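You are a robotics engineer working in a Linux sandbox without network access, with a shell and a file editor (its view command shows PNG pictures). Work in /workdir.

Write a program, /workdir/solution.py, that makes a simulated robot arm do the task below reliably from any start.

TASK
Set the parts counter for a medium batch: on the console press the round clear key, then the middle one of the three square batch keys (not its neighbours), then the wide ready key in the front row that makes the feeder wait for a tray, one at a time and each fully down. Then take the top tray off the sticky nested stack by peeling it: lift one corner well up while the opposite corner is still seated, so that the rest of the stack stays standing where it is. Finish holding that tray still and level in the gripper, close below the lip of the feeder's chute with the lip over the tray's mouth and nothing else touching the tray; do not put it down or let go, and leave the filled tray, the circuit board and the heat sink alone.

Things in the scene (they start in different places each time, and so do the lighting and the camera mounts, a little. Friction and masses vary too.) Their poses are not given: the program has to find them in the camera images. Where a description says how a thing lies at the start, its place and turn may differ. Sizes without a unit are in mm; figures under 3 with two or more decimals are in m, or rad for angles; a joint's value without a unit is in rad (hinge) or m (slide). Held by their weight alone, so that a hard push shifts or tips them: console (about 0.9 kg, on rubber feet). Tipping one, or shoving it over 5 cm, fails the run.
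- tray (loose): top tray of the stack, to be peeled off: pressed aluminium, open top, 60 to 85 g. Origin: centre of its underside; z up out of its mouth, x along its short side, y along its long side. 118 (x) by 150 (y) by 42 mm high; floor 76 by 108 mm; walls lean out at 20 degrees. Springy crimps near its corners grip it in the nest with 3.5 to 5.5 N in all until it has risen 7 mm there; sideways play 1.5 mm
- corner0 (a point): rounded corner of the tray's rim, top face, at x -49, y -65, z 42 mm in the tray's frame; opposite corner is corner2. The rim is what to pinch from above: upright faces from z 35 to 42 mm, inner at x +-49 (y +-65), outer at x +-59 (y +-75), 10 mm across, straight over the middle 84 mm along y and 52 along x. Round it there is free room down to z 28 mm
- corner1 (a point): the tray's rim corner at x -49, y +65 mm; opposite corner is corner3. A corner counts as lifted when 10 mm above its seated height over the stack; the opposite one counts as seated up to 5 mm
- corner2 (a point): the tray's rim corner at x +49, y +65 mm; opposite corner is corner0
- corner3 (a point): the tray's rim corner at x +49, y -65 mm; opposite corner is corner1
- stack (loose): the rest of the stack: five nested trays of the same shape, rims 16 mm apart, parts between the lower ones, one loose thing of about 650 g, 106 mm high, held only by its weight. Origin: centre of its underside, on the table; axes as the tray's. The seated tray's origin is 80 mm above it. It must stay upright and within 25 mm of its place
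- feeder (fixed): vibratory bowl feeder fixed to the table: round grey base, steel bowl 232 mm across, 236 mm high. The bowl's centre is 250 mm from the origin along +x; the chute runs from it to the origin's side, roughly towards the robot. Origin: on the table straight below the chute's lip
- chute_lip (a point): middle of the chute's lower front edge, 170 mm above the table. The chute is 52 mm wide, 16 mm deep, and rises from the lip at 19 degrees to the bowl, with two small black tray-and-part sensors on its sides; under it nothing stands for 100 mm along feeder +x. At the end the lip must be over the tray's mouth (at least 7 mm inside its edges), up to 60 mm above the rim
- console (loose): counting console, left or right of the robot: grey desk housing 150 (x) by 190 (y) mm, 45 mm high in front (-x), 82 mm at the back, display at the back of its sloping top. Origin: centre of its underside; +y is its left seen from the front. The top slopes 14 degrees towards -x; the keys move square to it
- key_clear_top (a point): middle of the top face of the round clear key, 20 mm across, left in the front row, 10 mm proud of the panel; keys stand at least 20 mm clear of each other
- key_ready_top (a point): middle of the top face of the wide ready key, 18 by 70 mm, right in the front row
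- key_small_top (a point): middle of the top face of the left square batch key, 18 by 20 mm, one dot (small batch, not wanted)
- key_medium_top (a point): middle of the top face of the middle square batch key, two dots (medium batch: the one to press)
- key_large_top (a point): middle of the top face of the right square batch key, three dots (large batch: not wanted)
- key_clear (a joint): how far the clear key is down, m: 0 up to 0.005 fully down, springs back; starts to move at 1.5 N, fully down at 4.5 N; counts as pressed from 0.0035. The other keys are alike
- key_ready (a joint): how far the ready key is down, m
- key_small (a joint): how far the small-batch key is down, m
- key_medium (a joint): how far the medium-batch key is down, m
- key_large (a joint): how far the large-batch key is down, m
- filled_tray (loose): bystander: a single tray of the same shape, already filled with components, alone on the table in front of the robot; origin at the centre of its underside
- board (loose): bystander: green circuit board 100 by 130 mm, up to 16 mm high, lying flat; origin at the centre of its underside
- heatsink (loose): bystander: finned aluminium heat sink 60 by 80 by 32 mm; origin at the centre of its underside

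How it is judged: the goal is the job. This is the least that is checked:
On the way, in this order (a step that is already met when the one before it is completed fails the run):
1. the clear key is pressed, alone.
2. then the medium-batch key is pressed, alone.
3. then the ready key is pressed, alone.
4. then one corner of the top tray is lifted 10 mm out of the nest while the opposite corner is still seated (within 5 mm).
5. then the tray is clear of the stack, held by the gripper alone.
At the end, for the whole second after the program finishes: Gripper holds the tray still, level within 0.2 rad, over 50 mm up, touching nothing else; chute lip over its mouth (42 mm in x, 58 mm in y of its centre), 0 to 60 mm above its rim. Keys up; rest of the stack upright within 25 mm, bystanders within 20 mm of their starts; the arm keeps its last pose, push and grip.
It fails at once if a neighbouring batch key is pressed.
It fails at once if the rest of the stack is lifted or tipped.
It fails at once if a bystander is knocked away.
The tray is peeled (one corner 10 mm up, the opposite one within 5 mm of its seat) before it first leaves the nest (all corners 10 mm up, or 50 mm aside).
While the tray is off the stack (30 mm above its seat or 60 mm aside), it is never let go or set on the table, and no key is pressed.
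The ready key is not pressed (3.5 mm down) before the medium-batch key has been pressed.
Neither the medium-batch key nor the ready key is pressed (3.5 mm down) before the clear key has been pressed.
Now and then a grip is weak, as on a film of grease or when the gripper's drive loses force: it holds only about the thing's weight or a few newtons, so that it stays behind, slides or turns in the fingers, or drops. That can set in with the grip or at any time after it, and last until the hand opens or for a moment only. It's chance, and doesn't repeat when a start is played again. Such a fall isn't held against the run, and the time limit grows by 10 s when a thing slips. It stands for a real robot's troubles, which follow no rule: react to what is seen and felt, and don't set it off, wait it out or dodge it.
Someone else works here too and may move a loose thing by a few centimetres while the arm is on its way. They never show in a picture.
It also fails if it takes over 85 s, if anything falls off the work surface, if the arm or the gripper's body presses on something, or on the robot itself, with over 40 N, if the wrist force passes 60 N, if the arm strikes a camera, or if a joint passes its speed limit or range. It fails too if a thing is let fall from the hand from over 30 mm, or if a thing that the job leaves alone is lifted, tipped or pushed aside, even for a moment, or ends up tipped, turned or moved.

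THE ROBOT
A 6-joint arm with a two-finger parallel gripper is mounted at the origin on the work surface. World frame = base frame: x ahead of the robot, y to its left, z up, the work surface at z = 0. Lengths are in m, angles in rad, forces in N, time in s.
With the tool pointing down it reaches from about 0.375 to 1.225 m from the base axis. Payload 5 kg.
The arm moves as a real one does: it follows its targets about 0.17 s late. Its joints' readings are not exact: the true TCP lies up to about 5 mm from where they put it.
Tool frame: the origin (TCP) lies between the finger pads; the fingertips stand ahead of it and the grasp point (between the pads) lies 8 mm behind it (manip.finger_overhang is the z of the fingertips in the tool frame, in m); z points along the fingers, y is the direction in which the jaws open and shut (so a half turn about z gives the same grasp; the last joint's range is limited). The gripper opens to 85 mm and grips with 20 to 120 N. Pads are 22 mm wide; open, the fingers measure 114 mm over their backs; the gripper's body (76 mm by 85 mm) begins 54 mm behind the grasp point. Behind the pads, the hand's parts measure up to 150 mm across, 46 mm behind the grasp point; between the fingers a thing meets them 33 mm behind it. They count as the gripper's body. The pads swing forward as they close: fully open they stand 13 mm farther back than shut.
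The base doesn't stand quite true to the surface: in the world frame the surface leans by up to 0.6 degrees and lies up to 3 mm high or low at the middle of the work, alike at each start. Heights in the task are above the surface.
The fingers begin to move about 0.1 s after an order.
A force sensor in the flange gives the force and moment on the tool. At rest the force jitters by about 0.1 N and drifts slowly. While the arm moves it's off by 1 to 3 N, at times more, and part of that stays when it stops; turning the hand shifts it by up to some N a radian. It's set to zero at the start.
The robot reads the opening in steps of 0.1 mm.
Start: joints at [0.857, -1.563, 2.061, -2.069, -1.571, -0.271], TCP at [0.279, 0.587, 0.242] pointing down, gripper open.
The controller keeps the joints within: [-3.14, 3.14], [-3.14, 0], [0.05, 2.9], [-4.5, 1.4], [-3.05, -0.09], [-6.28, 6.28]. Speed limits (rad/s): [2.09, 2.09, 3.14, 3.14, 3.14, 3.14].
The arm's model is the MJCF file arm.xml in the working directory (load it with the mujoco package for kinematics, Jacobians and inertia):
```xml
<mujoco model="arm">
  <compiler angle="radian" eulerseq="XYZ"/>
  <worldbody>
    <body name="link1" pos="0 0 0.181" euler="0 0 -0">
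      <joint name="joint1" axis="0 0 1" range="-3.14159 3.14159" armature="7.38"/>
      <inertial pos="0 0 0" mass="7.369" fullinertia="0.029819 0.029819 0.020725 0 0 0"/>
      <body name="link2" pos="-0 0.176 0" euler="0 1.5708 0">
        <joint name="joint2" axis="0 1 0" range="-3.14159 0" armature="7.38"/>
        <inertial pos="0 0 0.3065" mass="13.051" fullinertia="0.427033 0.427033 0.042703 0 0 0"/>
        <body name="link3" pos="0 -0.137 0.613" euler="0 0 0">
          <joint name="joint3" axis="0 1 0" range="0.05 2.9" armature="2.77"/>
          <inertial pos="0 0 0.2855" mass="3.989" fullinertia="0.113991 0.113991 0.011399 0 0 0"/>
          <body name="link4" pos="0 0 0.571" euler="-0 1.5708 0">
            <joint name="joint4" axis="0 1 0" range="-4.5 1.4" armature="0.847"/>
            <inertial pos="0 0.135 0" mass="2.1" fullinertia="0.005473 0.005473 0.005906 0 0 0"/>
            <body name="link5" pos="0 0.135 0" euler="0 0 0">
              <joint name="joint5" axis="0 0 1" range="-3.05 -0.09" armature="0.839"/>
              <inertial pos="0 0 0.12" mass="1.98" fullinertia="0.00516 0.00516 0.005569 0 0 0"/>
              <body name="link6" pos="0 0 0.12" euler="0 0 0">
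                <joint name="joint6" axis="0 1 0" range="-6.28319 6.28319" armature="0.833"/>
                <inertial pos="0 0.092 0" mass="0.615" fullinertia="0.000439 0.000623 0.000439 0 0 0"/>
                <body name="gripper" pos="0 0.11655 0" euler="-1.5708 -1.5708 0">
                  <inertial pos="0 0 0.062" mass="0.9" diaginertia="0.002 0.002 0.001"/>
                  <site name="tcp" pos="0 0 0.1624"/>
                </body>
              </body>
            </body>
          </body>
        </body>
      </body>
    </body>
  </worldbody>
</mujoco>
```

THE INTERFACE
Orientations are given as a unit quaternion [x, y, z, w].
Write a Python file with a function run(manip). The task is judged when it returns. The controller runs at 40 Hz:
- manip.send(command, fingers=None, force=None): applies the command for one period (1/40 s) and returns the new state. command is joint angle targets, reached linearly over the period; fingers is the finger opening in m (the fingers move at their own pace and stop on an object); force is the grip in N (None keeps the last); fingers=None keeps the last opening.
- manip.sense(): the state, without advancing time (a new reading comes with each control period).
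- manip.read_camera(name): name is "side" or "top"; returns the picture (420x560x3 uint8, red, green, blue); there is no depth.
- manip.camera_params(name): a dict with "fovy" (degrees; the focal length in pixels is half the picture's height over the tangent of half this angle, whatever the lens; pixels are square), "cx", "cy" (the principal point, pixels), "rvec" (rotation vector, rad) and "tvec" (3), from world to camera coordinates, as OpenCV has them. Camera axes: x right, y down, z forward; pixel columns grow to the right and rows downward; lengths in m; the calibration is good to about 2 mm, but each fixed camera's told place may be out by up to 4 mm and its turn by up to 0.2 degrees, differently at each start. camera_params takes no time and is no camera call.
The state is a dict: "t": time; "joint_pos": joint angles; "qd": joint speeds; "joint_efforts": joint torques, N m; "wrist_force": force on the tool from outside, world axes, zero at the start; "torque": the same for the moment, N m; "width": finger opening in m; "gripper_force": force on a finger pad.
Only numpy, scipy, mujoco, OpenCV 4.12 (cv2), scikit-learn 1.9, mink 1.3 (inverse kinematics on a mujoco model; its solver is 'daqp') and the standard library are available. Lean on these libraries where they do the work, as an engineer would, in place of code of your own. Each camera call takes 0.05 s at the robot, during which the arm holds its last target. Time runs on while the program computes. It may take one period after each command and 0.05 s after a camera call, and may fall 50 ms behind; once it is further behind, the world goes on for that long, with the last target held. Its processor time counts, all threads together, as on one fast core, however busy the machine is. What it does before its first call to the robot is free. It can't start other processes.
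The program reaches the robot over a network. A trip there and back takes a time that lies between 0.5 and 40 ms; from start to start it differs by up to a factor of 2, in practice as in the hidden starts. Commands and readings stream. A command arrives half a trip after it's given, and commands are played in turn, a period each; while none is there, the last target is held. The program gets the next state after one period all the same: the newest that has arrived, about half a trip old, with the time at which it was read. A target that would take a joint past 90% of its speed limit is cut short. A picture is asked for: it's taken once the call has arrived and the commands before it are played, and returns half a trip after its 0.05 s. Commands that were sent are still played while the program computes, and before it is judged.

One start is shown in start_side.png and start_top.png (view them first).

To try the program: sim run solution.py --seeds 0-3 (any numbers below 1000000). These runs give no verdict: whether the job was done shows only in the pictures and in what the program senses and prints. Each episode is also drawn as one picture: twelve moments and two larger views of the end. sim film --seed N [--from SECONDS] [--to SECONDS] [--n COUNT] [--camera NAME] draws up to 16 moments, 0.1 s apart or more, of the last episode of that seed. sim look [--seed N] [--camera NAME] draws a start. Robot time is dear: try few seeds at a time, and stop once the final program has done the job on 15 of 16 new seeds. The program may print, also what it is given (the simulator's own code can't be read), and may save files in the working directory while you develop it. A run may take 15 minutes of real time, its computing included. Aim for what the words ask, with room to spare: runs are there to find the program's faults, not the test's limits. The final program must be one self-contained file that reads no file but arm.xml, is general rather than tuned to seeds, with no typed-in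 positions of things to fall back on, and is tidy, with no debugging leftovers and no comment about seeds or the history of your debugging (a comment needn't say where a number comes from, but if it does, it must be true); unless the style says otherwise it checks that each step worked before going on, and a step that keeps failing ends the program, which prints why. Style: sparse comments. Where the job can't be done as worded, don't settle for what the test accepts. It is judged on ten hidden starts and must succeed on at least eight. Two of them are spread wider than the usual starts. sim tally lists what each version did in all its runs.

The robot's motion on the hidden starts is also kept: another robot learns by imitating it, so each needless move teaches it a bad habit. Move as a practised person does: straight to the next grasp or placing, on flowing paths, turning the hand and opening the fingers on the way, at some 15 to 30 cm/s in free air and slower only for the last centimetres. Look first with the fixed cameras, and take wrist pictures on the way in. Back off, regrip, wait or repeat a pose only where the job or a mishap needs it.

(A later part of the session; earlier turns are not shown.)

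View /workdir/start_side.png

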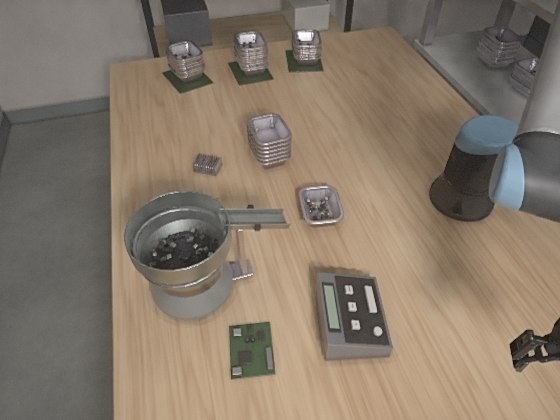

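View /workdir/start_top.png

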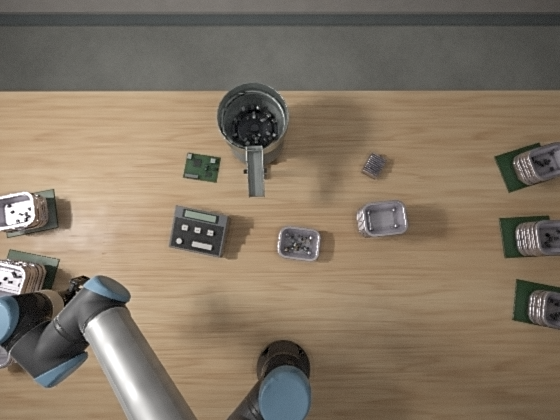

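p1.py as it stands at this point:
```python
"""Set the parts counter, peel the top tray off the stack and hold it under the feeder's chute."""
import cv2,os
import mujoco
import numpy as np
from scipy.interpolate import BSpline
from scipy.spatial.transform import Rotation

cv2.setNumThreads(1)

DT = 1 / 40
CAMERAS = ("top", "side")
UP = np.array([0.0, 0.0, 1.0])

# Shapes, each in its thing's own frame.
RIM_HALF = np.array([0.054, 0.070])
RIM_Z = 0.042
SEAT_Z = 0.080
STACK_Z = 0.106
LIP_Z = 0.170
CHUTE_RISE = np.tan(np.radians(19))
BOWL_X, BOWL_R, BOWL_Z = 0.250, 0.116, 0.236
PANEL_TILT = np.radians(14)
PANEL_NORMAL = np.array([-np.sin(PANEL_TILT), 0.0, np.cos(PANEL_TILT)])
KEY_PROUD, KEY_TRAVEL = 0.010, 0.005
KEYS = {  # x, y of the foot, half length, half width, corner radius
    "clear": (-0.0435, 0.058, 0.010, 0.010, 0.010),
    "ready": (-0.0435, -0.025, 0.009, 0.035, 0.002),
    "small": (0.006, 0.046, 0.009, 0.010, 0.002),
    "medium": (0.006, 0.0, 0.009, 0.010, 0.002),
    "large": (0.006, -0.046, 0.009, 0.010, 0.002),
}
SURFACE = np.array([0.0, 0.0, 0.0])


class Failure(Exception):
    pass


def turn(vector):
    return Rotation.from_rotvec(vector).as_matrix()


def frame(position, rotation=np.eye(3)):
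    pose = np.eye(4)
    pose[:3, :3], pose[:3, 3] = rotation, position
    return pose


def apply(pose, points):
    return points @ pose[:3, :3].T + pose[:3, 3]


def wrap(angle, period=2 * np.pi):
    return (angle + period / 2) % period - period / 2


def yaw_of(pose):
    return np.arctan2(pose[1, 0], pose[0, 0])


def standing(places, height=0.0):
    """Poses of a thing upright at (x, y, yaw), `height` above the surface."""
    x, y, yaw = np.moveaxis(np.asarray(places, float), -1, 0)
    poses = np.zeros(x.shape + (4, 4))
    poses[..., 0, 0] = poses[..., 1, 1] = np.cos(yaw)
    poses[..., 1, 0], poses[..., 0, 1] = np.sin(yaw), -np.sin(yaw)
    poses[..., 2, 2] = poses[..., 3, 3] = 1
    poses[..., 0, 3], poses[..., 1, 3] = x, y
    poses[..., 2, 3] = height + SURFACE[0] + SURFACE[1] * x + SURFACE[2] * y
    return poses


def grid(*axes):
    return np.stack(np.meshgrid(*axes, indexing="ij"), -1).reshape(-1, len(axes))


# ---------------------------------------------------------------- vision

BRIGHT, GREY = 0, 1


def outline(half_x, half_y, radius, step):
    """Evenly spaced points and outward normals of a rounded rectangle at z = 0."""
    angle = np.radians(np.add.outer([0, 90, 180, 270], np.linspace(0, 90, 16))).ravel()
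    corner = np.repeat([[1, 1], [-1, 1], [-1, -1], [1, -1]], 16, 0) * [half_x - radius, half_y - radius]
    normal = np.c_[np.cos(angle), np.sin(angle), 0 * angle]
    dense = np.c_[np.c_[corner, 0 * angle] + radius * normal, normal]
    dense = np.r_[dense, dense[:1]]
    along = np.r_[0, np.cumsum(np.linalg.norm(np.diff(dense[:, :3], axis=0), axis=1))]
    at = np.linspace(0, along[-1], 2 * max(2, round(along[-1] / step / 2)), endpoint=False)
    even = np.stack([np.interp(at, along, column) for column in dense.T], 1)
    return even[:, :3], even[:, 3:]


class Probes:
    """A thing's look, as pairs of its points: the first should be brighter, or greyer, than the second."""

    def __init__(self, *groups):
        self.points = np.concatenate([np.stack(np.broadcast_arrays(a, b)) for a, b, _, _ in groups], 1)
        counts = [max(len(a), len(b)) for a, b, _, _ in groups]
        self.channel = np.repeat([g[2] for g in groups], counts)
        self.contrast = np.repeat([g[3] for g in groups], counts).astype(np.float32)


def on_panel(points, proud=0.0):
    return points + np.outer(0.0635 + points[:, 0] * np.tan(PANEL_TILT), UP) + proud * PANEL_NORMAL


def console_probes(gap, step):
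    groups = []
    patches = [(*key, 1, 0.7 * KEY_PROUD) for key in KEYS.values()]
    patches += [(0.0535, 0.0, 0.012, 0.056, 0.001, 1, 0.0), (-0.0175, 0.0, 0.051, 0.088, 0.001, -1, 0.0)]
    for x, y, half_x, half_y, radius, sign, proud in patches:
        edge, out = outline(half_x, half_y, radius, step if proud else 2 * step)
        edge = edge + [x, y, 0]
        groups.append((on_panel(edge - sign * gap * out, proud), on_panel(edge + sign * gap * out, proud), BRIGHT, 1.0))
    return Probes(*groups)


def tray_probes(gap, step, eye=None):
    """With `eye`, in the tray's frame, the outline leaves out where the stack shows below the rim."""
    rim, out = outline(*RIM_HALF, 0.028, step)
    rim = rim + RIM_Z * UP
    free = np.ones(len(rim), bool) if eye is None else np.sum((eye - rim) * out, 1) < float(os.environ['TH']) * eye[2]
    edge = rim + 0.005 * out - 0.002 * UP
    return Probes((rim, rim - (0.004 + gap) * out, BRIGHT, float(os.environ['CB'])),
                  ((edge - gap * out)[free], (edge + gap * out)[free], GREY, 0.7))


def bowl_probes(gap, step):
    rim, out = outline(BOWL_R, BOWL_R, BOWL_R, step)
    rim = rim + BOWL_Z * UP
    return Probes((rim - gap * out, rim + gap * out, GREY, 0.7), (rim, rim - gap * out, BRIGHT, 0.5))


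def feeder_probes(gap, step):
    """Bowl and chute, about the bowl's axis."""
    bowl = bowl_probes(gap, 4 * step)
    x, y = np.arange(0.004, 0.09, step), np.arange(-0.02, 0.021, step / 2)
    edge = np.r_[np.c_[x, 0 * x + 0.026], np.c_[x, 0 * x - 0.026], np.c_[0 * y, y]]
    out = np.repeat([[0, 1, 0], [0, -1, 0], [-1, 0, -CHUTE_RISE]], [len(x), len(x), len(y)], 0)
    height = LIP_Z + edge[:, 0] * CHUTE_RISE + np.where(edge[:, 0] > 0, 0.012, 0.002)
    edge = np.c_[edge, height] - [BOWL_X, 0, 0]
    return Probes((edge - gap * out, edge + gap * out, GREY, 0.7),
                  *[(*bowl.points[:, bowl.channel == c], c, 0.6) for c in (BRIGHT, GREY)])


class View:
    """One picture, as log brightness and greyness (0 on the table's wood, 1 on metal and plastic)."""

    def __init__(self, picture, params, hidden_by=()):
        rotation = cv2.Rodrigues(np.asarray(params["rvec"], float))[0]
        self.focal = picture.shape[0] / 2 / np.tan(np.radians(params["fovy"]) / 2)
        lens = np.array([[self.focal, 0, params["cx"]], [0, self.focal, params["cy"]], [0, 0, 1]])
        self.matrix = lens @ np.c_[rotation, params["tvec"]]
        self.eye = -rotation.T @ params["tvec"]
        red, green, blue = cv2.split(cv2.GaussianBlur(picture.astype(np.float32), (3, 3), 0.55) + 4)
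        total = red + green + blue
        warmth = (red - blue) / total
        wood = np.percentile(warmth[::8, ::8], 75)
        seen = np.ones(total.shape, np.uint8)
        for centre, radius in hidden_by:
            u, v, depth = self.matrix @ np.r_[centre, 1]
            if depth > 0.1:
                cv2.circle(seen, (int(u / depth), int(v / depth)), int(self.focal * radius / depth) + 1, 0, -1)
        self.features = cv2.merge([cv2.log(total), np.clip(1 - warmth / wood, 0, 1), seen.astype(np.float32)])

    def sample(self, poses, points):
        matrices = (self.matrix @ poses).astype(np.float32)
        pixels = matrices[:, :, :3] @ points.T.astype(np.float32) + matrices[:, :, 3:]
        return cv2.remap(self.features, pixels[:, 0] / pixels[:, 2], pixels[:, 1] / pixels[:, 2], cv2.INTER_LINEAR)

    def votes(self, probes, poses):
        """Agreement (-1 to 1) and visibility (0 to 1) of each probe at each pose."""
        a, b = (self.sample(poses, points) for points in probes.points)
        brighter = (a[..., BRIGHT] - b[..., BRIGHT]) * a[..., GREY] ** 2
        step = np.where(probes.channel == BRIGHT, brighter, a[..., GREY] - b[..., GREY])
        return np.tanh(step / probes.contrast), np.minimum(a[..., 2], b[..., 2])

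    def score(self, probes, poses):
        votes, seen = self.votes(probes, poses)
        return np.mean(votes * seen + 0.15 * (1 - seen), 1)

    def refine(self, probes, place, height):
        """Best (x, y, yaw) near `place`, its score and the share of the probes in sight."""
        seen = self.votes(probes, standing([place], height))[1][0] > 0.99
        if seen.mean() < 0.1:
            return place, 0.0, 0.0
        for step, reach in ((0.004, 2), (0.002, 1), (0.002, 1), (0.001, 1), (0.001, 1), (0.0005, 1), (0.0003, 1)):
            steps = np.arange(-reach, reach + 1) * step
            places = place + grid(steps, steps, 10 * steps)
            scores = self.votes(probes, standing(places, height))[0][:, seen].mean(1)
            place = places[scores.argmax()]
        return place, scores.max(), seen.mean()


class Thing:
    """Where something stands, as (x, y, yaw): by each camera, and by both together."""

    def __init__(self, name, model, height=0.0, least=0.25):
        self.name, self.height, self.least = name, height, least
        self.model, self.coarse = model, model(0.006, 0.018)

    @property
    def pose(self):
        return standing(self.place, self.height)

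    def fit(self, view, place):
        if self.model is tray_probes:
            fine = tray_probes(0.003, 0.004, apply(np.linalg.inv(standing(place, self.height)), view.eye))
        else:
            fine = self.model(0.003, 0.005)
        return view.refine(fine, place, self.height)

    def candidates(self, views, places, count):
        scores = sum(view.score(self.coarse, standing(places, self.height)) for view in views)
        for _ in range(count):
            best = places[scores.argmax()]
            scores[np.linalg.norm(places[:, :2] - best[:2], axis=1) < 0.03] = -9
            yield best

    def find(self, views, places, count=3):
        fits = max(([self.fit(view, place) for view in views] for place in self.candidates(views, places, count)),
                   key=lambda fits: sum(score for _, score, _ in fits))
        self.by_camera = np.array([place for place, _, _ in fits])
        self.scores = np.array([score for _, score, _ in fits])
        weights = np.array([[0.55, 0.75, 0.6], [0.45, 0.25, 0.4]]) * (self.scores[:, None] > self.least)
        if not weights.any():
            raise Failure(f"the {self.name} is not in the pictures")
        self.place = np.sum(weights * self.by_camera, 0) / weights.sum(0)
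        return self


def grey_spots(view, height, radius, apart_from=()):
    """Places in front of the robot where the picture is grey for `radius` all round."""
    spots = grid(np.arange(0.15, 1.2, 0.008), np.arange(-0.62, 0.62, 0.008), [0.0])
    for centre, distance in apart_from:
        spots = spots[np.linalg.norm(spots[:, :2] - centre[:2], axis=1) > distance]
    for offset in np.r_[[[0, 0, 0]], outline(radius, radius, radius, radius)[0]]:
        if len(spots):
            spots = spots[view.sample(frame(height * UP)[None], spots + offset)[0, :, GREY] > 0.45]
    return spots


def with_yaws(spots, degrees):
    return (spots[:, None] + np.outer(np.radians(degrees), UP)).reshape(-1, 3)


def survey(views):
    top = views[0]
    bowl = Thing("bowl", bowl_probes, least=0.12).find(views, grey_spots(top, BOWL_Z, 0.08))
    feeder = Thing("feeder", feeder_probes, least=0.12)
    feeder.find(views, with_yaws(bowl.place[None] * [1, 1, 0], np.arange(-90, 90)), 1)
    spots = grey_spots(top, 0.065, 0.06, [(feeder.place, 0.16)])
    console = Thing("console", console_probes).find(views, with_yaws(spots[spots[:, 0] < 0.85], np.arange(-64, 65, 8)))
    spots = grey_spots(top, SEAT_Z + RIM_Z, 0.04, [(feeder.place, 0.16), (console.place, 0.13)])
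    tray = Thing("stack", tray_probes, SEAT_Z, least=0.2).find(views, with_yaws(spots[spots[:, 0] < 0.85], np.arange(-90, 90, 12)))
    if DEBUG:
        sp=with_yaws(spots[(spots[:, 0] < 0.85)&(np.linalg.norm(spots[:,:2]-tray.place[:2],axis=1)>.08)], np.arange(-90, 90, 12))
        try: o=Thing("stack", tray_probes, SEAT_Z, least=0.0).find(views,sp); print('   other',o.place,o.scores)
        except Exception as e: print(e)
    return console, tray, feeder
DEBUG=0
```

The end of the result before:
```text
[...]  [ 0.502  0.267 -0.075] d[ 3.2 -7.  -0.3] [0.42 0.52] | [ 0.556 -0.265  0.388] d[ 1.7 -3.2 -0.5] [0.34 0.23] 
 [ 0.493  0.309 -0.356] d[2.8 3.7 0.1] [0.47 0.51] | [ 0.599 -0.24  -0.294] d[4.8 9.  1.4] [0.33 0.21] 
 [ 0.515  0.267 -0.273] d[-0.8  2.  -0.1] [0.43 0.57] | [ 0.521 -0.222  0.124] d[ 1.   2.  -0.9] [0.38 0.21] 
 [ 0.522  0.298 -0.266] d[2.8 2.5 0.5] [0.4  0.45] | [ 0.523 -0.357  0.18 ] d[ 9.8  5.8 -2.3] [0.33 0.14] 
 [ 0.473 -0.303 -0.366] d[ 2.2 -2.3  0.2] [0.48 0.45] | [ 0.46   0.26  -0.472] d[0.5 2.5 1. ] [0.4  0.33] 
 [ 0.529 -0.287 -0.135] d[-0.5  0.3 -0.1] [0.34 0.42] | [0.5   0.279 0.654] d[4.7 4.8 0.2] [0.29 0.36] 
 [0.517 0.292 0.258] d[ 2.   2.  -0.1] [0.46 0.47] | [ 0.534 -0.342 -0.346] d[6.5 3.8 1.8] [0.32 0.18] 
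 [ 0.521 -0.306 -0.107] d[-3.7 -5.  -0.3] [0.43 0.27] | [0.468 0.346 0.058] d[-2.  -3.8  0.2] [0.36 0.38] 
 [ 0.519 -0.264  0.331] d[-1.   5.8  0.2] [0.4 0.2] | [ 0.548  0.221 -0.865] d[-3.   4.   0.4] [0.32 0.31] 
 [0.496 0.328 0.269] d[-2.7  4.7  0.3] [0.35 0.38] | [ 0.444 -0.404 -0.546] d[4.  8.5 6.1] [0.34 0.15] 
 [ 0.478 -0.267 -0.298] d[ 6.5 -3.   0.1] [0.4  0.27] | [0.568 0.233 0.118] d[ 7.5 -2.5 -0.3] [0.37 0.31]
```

```bash
cd /workdir; python - <<'E'
s=open('p1.py').read()
s=s.replace("import cv2,os","import cv2\nimport mink").replace("float(os.environ['CB'])","0.35")
a=s.index('def tray_probes'); b=s.index('def bowl_probes')
s=s[:a]+'''def tray_probes(gap, step):
    rim, out = outline(*RIM_HALF, 0.028, step)
    rim = rim + RIM_Z * UP
    edge = rim + 0.005 * out - 0.002 * UP
    return Probes((rim, rim - (0.004 + gap) * out, BRIGHT, 0.35), (edge - gap * out, edge + gap * out, GREY, 0.7))


'''+s[b:]
a=s.index('    def fit(self'); b=s.index('    def candidates')
s=s[:a]+'''    def fit(self, view, place):
        return view.refine(self.fine, place, self.height)

'''+s[b:]
s=s.replace("self.model, self.coarse = model, model(0.006, 0.018)","self.model, self.fine, self.coarse = model, model(0.003, 0.004), model(0.006, 0.018)")
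s=s.replace('Thing("console", console_probes)','Thing("console", console_probes, least=0.15)').replace("SEAT_Z, least=0.2)","SEAT_Z, least=0.27)")
a=s.index('    if DEBUG'); s=s[:a]+"    return console, tray, feeder\n"
open('p1.py','w').write(s)
E
cat > arm1.py <<'E'


# ---------------------------------------------------------------- arm

class Arm:
    """Moves the point between the closed fingertips."""

    def __init__(self, manip):
        self.manip = manip
        self.model = mujoco.MjModel.from_xml_path("arm.xml")
        self.ik, self.fk = mink.Configuration(self.model), mink.Configuration(self.model)
        self.task = mink.FrameTask("tcp", "site", position_cost=1.0, orientation_cost=0.5)
        self.limits = [mink.ConfigurationLimit(self.model)]
        self.state = manip.sense()
        self.tip = frame(manip.finger_overhang * UP)
        self.ik.update(np.array(self.state["joint_pos"]))
        self.target = self.pose
        self.log=[]; self.tag=''

    @property
    def pose(self):
        self.fk.update(np.array(self.state["joint_pos"]))
        return self.fk.get_transform_frame_to_world("tcp", "site").as_matrix() @ self.tip

    @property
    def force(self):
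        return np.array(self.state["wrist_force"])

    def step(self, target=None, fingers=None, grip=None):
        if target is not None:
            self.target = target
            self.task.set_target(mink.SE3.from_matrix(target @ np.linalg.inv(self.tip)))
            for _ in range(2):
                self.ik.integrate_inplace(mink.solve_ik(self.ik, [self.task], 1.0, "daqp", 1e-6, limits=self.limits), 1.0)
        self.state = self.manip.send(self.ik.q, fingers, grip)
        self.log.append(dict(self.state,target=self.target,pose=self.pose,tag=self.tag,fingers=fingers))

    def path(self, controls, speed=0.28, end_speed=0.0):
        """Poses, one per period, along a spline from the present target that rounds off the poses between."""
        poses = np.array([self.target, *controls])
        middle = Rotation.from_matrix(poses[[0, -1], :3, :3]).mean()
        knots = np.c_[poses[:, :3, 3], (Rotation.from_matrix(poses[:, :3, :3]) * middle.inv()).as_rotvec()]
        degree = min(2, len(poses) - 1)
        spline = BSpline(np.r_[[0] * degree, np.linspace(0, 1, len(poses) - degree + 1), [1] * degree], knots, degree)
        u = np.linspace(0, 1, 200)
        moves = np.diff(spline(u), axis=0) * [1, 1, 1, 0.2, 0.2, 0.2]
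        lengths = np.linalg.norm(moves, axis=1) + 1e-9
        bend = np.linalg.norm(np.diff(moves / lengths[:, None], axis=0), axis=1) / lengths[1:]
        v = np.r_[0.0, np.minimum(speed, np.sqrt(0.7 / (bend + 1e-9))), end_speed]
        for i, length in enumerate(lengths):
            v[i + 1] = min(v[i + 1], np.sqrt(v[i] ** 2 + 2 * 0.7 * length))
        for i, length in reversed(list(enumerate(lengths))):
            v[i] = min(v[i], np.sqrt(v[i + 1] ** 2 + 2 * 0.6 * length))
        times = np.r_[0, np.cumsum(2 * lengths / (v[1:] + v[:-1]))]
        points = spline(np.interp(np.linspace(0, times[-1], int(times[-1] / DT) + 2)[1:], times, u))
        rotations = (Rotation.from_rotvec(points[:, 3:]) * middle).as_matrix()
        return [frame(point[:3], rotation) for point, rotation in zip(points, rotations)]

    def move(self, controls, fingers=None, **pace):
        for pose in self.path(controls, **pace):
            self.step(pose, fingers)


def tool(position, along, jaws):
    return frame(position, np.c_[np.cross(jaws, along), jaws, along])


def shifted(pose, by):
    return frame(by) @ pose
E
cat > exp1.py <<'E'

import pickle,os
def run(manip):
    arm=Arm(manip); pics=[]
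    def look(tag):
        p=[(manip.read_camera(c),manip.camera_params(c)) for c in CAMERAS]; pics.append((tag,p,arm.state)); return [View(*x) for x in p]
    try:
        console,tray,feeder=survey(look('start'))
        print(console.place,tray.place,feeder.place,arm.pose.round(2))
        C=console.pose; n=C[:3,:3]@PANEL_NORMAL
        jaws=C[:3,1]*np.sign(C[:3,1]@arm.pose[:3,1])
        for name in ('clear','medium','ready'):
            top=apply(C,on_panel(np.array([[*KEYS[name][:2],0]]),KEY_PROUD))[0]
            at=tool(top,-n,jaws); arm.tag='to'+name
            arm.move([shifted(arm.target,.03*n if name!='clear' else 0*n),shifted(at,(.03 if name!='clear' else .1)*n),shifted(at,.012*n)][name=='clear':],fingers=0.0)
            arm.tag='w'+name
            for _ in range(12): arm.step()
            look(name); f0=arm.force; arm.tag=name
            for k in range(120):
                arm.step(shifted(arm.target,-n*.01*DT))
                if (arm.force-f0)@n>6: break
            for _ in range(12): arm.step()
            arm.log[-1]['top']=top; arm.log[-1]['n']=n
        T=tray.pose; jaws=T[:3,0]*np.sign(T[:3,0]@np.cross(UP,arm.pose[:3,1])*np.sign(1))
        g=tool(apply(T,np.array([-.054,0,.033])),-UP,jaws); arm.tag='totray'
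        a=shifted(arm.target,0*n); a[2,3]=.2
        arm.move([shifted(arm.target,.03*n)],speed=.1)
        arm.move([a,shifted(g,.09*UP),shifted(g,.03*UP)],fingers=.04)
        for _ in range(12): arm.step()
        look('hover'); arm.tag='down'
        arm.move([g],speed=.05)
        for _ in range(16): arm.step()
        look('down'); arm.tag='close'; f0=arm.force; w=.04
        for k in range(110):
            w=max(0,w-.02*DT); f=(arm.force-f0)@jaws
            arm.step(shifted(arm.target,jaws*np.sign(f)*min(.015,max(0,abs(f)-.3)*.015)*DT),w,20 if k<90 else 80)
        look('closed'); arm.tag='peel'
        g=arm.target; pivot=apply(T,np.array([.049,.065,.042])); corner=apply(T,np.array([-.049,-.065,.042]))
        ax=np.cross(corner-pivot,UP); ax/=np.linalg.norm(ax)
        for s in np.linspace(0,1,60):
            s=s*s*(3-2*s); arm.step(frame(pivot+.001*s*UP,turn(ax*.13*s))@frame(-pivot)@g)
        for _ in range(12): arm.step()
        look('peeled'); arm.tag='lift'
        arm.move([shifted(arm.target,.02*UP),shifted(g,.06*UP)],speed=.04)
        for _ in range(16): arm.step()
        look('lifted')
    finally:
        pickle.dump(dict(log=arm.log,pics=pics),open('data/e_%d.pkl'%round(console.place[0]*1e4),'wb'))
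E
cat p1.py arm1.py exp1.py > e1.py; time sim run e1.py --seeds 0,5 ; ls data pics
```

```text
seed 0: ran (24.26 s, 0.22 s of it while the program computed)
  peaks (forces smoothed over 0.04 s; joint_speed as a share of its limit): {'wrist_N': 43.94, 'joint_speed': 0.32}
  printed:
    [0.504935   0.3276     0.17862634] [ 0.529      -0.3103     -0.55859878] [ 0.8886     -0.114975   -0.19718622] [[ 0.43  0.9   0.    0.28]
     [ 0.9  -0.43  0.    0.59]
     [ 0.    0.   -1.    0.23]
     [ 0.    0.    0.    1.  ]]
seed 5: ran (25.94 s, 0.52 s of it while the program computed)
  peaks (forces smoothed over 0.04 s; joint_speed as a share of its limit): {'wrist_N': 46.85, 'joint_speed': 0.38}
  printed:
    [ 0.473535   -0.30255    -0.36507902] [ 0.459725    0.260625   -0.47139878] [0.9291   0.009675 0.013   ] [[ 0.43  0.9   0.    0.28]
     [ 0.9  -0.43  0.    0.59]
     [ 0.    0.   -1.    0.23]
     [ 0.    0.    0.    1.  ]]
seed 0 drawn, picture: /workdir/pics/film_14_0.png
seed 5 drawn, picture: /workdir/pics/film_14_5.png
2 run
data:
e_4735.pkl
e_5049.pkl
s0.pkl
s1.pkl
s10.pkl
s11.pkl
s2.pkl
s3.pkl
s4.pkl
s5.pkl
s6.pkl
s7.pkl
s8.pkl
s9.pkl

pics:
c.png
film_14_0.png
film_14_5.png
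look_1.png
m_side.png
m_top.png
z1.png
z2.png
z3.png

real	1m14.:00s
user	0m0.058s
sys	0m0.011s
```

View /workdir/pics/film_14_0.png

```bash
cd /workdir; cat > pl.py <<'E'
import cv2,numpy as np
def plot(panels,t,tags=None,fn='pics/p.png',W=1800,H=230):
    ims=[]
    X=lambda x:(60+(np.asarray(x)-t[0])/(t[-1]-t[0])*(W-70)).astype(int)
    for name,Y,lim in panels:
        Y=np.array(Y).reshape(len(t),-1); im=np.full((H,W,3),255,np.uint8)
        lo,hi=lim or (Y.min()-1e-6,Y.max()+1e-6); f=lambda y:(H-10-(np.clip(y,lo,hi)-lo)/(hi-lo)*(H-20)).astype(int)
        for y in np.linspace(lo,hi,5): cv2.line(im,(60,int(f(y))),(W,int(f(y))),(220,)*3); cv2.putText(im,'%.1f'%y,(0,int(f(y))+4),0,.45,(0,0,0))
        for s in range(int(t[0])+1,int(t[-1])+1): cv2.line(im,(int(X(s)),0),(int(X(s)),H),(235,)*3); cv2.putText(im,str(s),(int(X(s)),H-2),0,.4,(0,0,0))
        if tags:
            for i in range(1,len(t)):
                if tags[i]!=tags[i-1]: cv2.line(im,(int(X(t[i])),0),(int(X(t[i])),H),(0,180,255)); cv2.putText(im,tags[i],(int(X(t[i])),26),0,.45,(0,100,200))
        for k,c in zip(range(Y.shape[1]),[(0,0,255),(0,160,0),(255,0,0),(0,0,0)]): cv2.polylines(im,[np.c_[X(t),f(Y[:,k])].astype(np.int32)],False,c,1,cv2.LINE_AA)
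        cv2.putText(im,name,(70,12),0,.5,(0,0,0)); ims.append(im)
    cv2.imwrite(fn,np.vstack(ims))
E
cat > a1.py <<'E'
import pickle,sys; from pl import *
P=[]
d=pickle.load(open(sys.argv[1],'rb')); L=d['log']; A=lambda k:np.array([l[k] for l in L])
t=A('t')
plot([('F',A('wrist_force'),(-10,10)),('F',A('wrist_force'),None),('M',A('torque'),(-1,1)),('target-pose',1e3*(A('target')-A('pose'))[:,:3,3],(-4,4)),('z',1e3*A('pose')[:,2,3],None),('w',1e3*A('width'),None),('g',A('gripper_force'),None)],t,list(A('tag')))
for n in ('clear','medium','ready'):
    K=[l for l in L if l['tag']==n]; top,nn=K[-1]['top'],K[-1]['n']; f0=K[0]['wrist_force']
    print(n,' '.join('%.1f/%.1f:%.1f'%((top-l['target'][:3,3])@nn*1e3,(top-l['pose'][:3,3])@nn*1e3,(l['wrist_force']-f0)@nn) for l in K[-50:]))
E
python a1.py data/e_5049.pkl
```

View /workdir/pics/p.png

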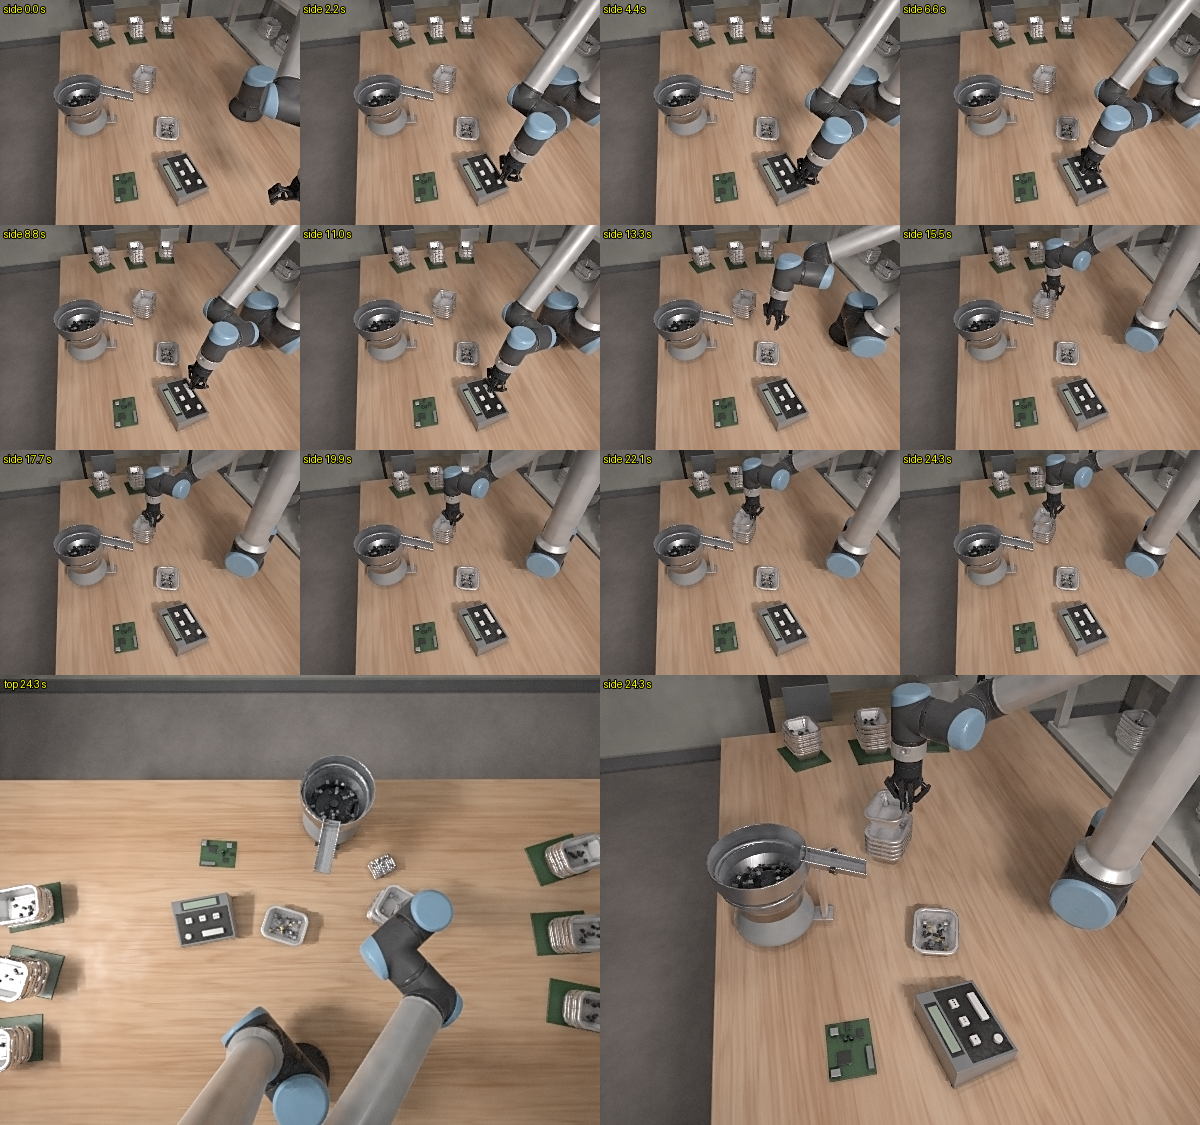

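```text
clear -4.0/-5.7:0.2 -3.8/-5.4:0.4 -3.5/-5.2:0.1 -3.3/-4.9:0.3 -3.0/-4.7:0.5 -2.8/-4.4:0.3 -2.5/-4.2:-0.0 -2.3/-3.9:0.2 -2.0/-3.7:0.1 -1.8/-3.4:-0.1 -1.5/-3.2:-0.2 -1.3/-2.9:-0.1 -1.0/-2.7:-0.1 -0.8/-2.4:-0.0 -0.5/-2.2:-0.0 -0.3/-1.9:-0.5 -0.0/-1.7:0.3 0.2/-1.4:1.5 0.5/-1.2:1.7 0.7/-0.9:2.1 1.0/-0.7:2.0 1.2/-0.4:2.0 1.5/-0.2:2.3 1.7/0.1:2.5 2.0/0.3:2.7 2.2/0.6:2.9 2.5/0.8:3.0 2.7/1.0:2.9 3.0/1.3:3.4 3.2/1.5:3.4 3.5/1.8:3.6 3.7/2.0:3.8 4.0/2.3:3.9 4.2/2.5:4.1 4.5/2.8:4.1 4.7/3.0:4.4 5.0/3.3:4.4 5.2/3.5:7.4 5.2/3.7:15.2 5.2/3.9:22.4 5.2/4.1:28.6 5.2/4.2:33.5 5.2/4.3:36.9 5.2/4.3:39.4 5.2/4.4:38.5 5.2/4.4:37.4 5.2/4.4:37.3 5.2/4.4:37.9 5.2/4.4:38.0 5.2/4.4:38.3
medium -3.5/-5.2:0.4 -3.2/-4.9:0.2 -3.0/-4.7:0.3 -2.7/-4.4:0.0 -2.5/-4.2:0.1 -2.2/-3.9:0.2 -2.0/-3.7:0.9 -1.7/-3.4:0.6 -1.5/-3.2:0.5 -1.2/-2.9:0.5 -1.0/-2.7:0.3 -0.7/-2.4:0.2 -0.5/-2.2:0.4 -0.2/-1.9:0.4 0.0/-1.7:0.4 0.3/-1.4:0.5 0.5/-1.2:2.2 0.8/-0.9:2.4 1.0/-0.7:2.2 1.3/-0.4:2.1 1.5/-0.2:1.9 1.8/0.1:2.3 2.0/0.3:2.3 2.3/0.5:2.6 2.5/0.8:2.7 2.8/1.0:2.9 3.0/1.3:3.4 3.3/1.5:3.2 3.5/1.8:3.2 3.8/2.0:3.4 4.0/2.3:3.8 4.3/2.5:3.8 4.5/2.8:4.0 4.8/3.0:4.3 5.0/3.3:4.2 5.3/3.5:4.5 5.5/3.8:5.6 5.8/4.0:14.0 5.8/4.2:21.6 5.8/4.3:28.1 5.8/4.5:34.1 5.8/4.6:38.2 5.8/4.6:37.2 5.8/4.7:37.4 5.8/4.7:38.4 5.8/4.7:39.3 5.8/4.8:39.8 5.8/4.8:40.1 5.8/4.8:40.3 5.8/4.8:40.4
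ready -3.8/-5.4:-0.1 -3.5/-5.2:0.2 -3.3/-4.9:-0.2 -3.0/-4.7:-0.1 -2.8/-4.4:-0.1 -2.5/-4.2:0.0 -2.3/-3.9:-0.2 -2.0/-3.7:0.1 -1.8/-3.4:-0.4 -1.5/-3.2:-0.2 -1.3/-2.9:-0.1 -1.0/-2.7:-0.2 -0.8/-2.4:0.1 -0.5/-2.2:-0.6 -0.3/-1.9:0.2 -0.0/-1.7:-0.0 0.2/-1.4:0.0 0.5/-1.2:1.1 0.7/-0.9:1.3 1.0/-0.7:1.6 1.2/-0.4:1.8 1.5/-0.2:2.1 1.7/0.1:2.2 2.0/0.3:2.2 2.2/0.6:2.6 2.5/0.8:2.7 2.7/1.1:3.3 3.0/1.3:3.0 3.2/1.6:3.3 3.5/1.8:3.3 3.7/2.0:3.4 4.0/2.3:3.6 4.2/2.5:3.8 4.5/2.8:4.1 4.7/3.0:3.7 5.0/3.3:3.7 5.2/3.5:3.9 5.5/3.8:7.4 5.5/4.0:16.4 5.5/4.2:24.6 5.5/4.3:31.4 5.5/4.5:37.0 5.5/4.6:41.1 5.5/4.6:41.6 5.5/4.6:39.8 5.5/4.7:39.7 5.5/4.7:39.8 5.5/4.7:40.4 5.5/4.7:41.2 5.5/4.7:41.2
```

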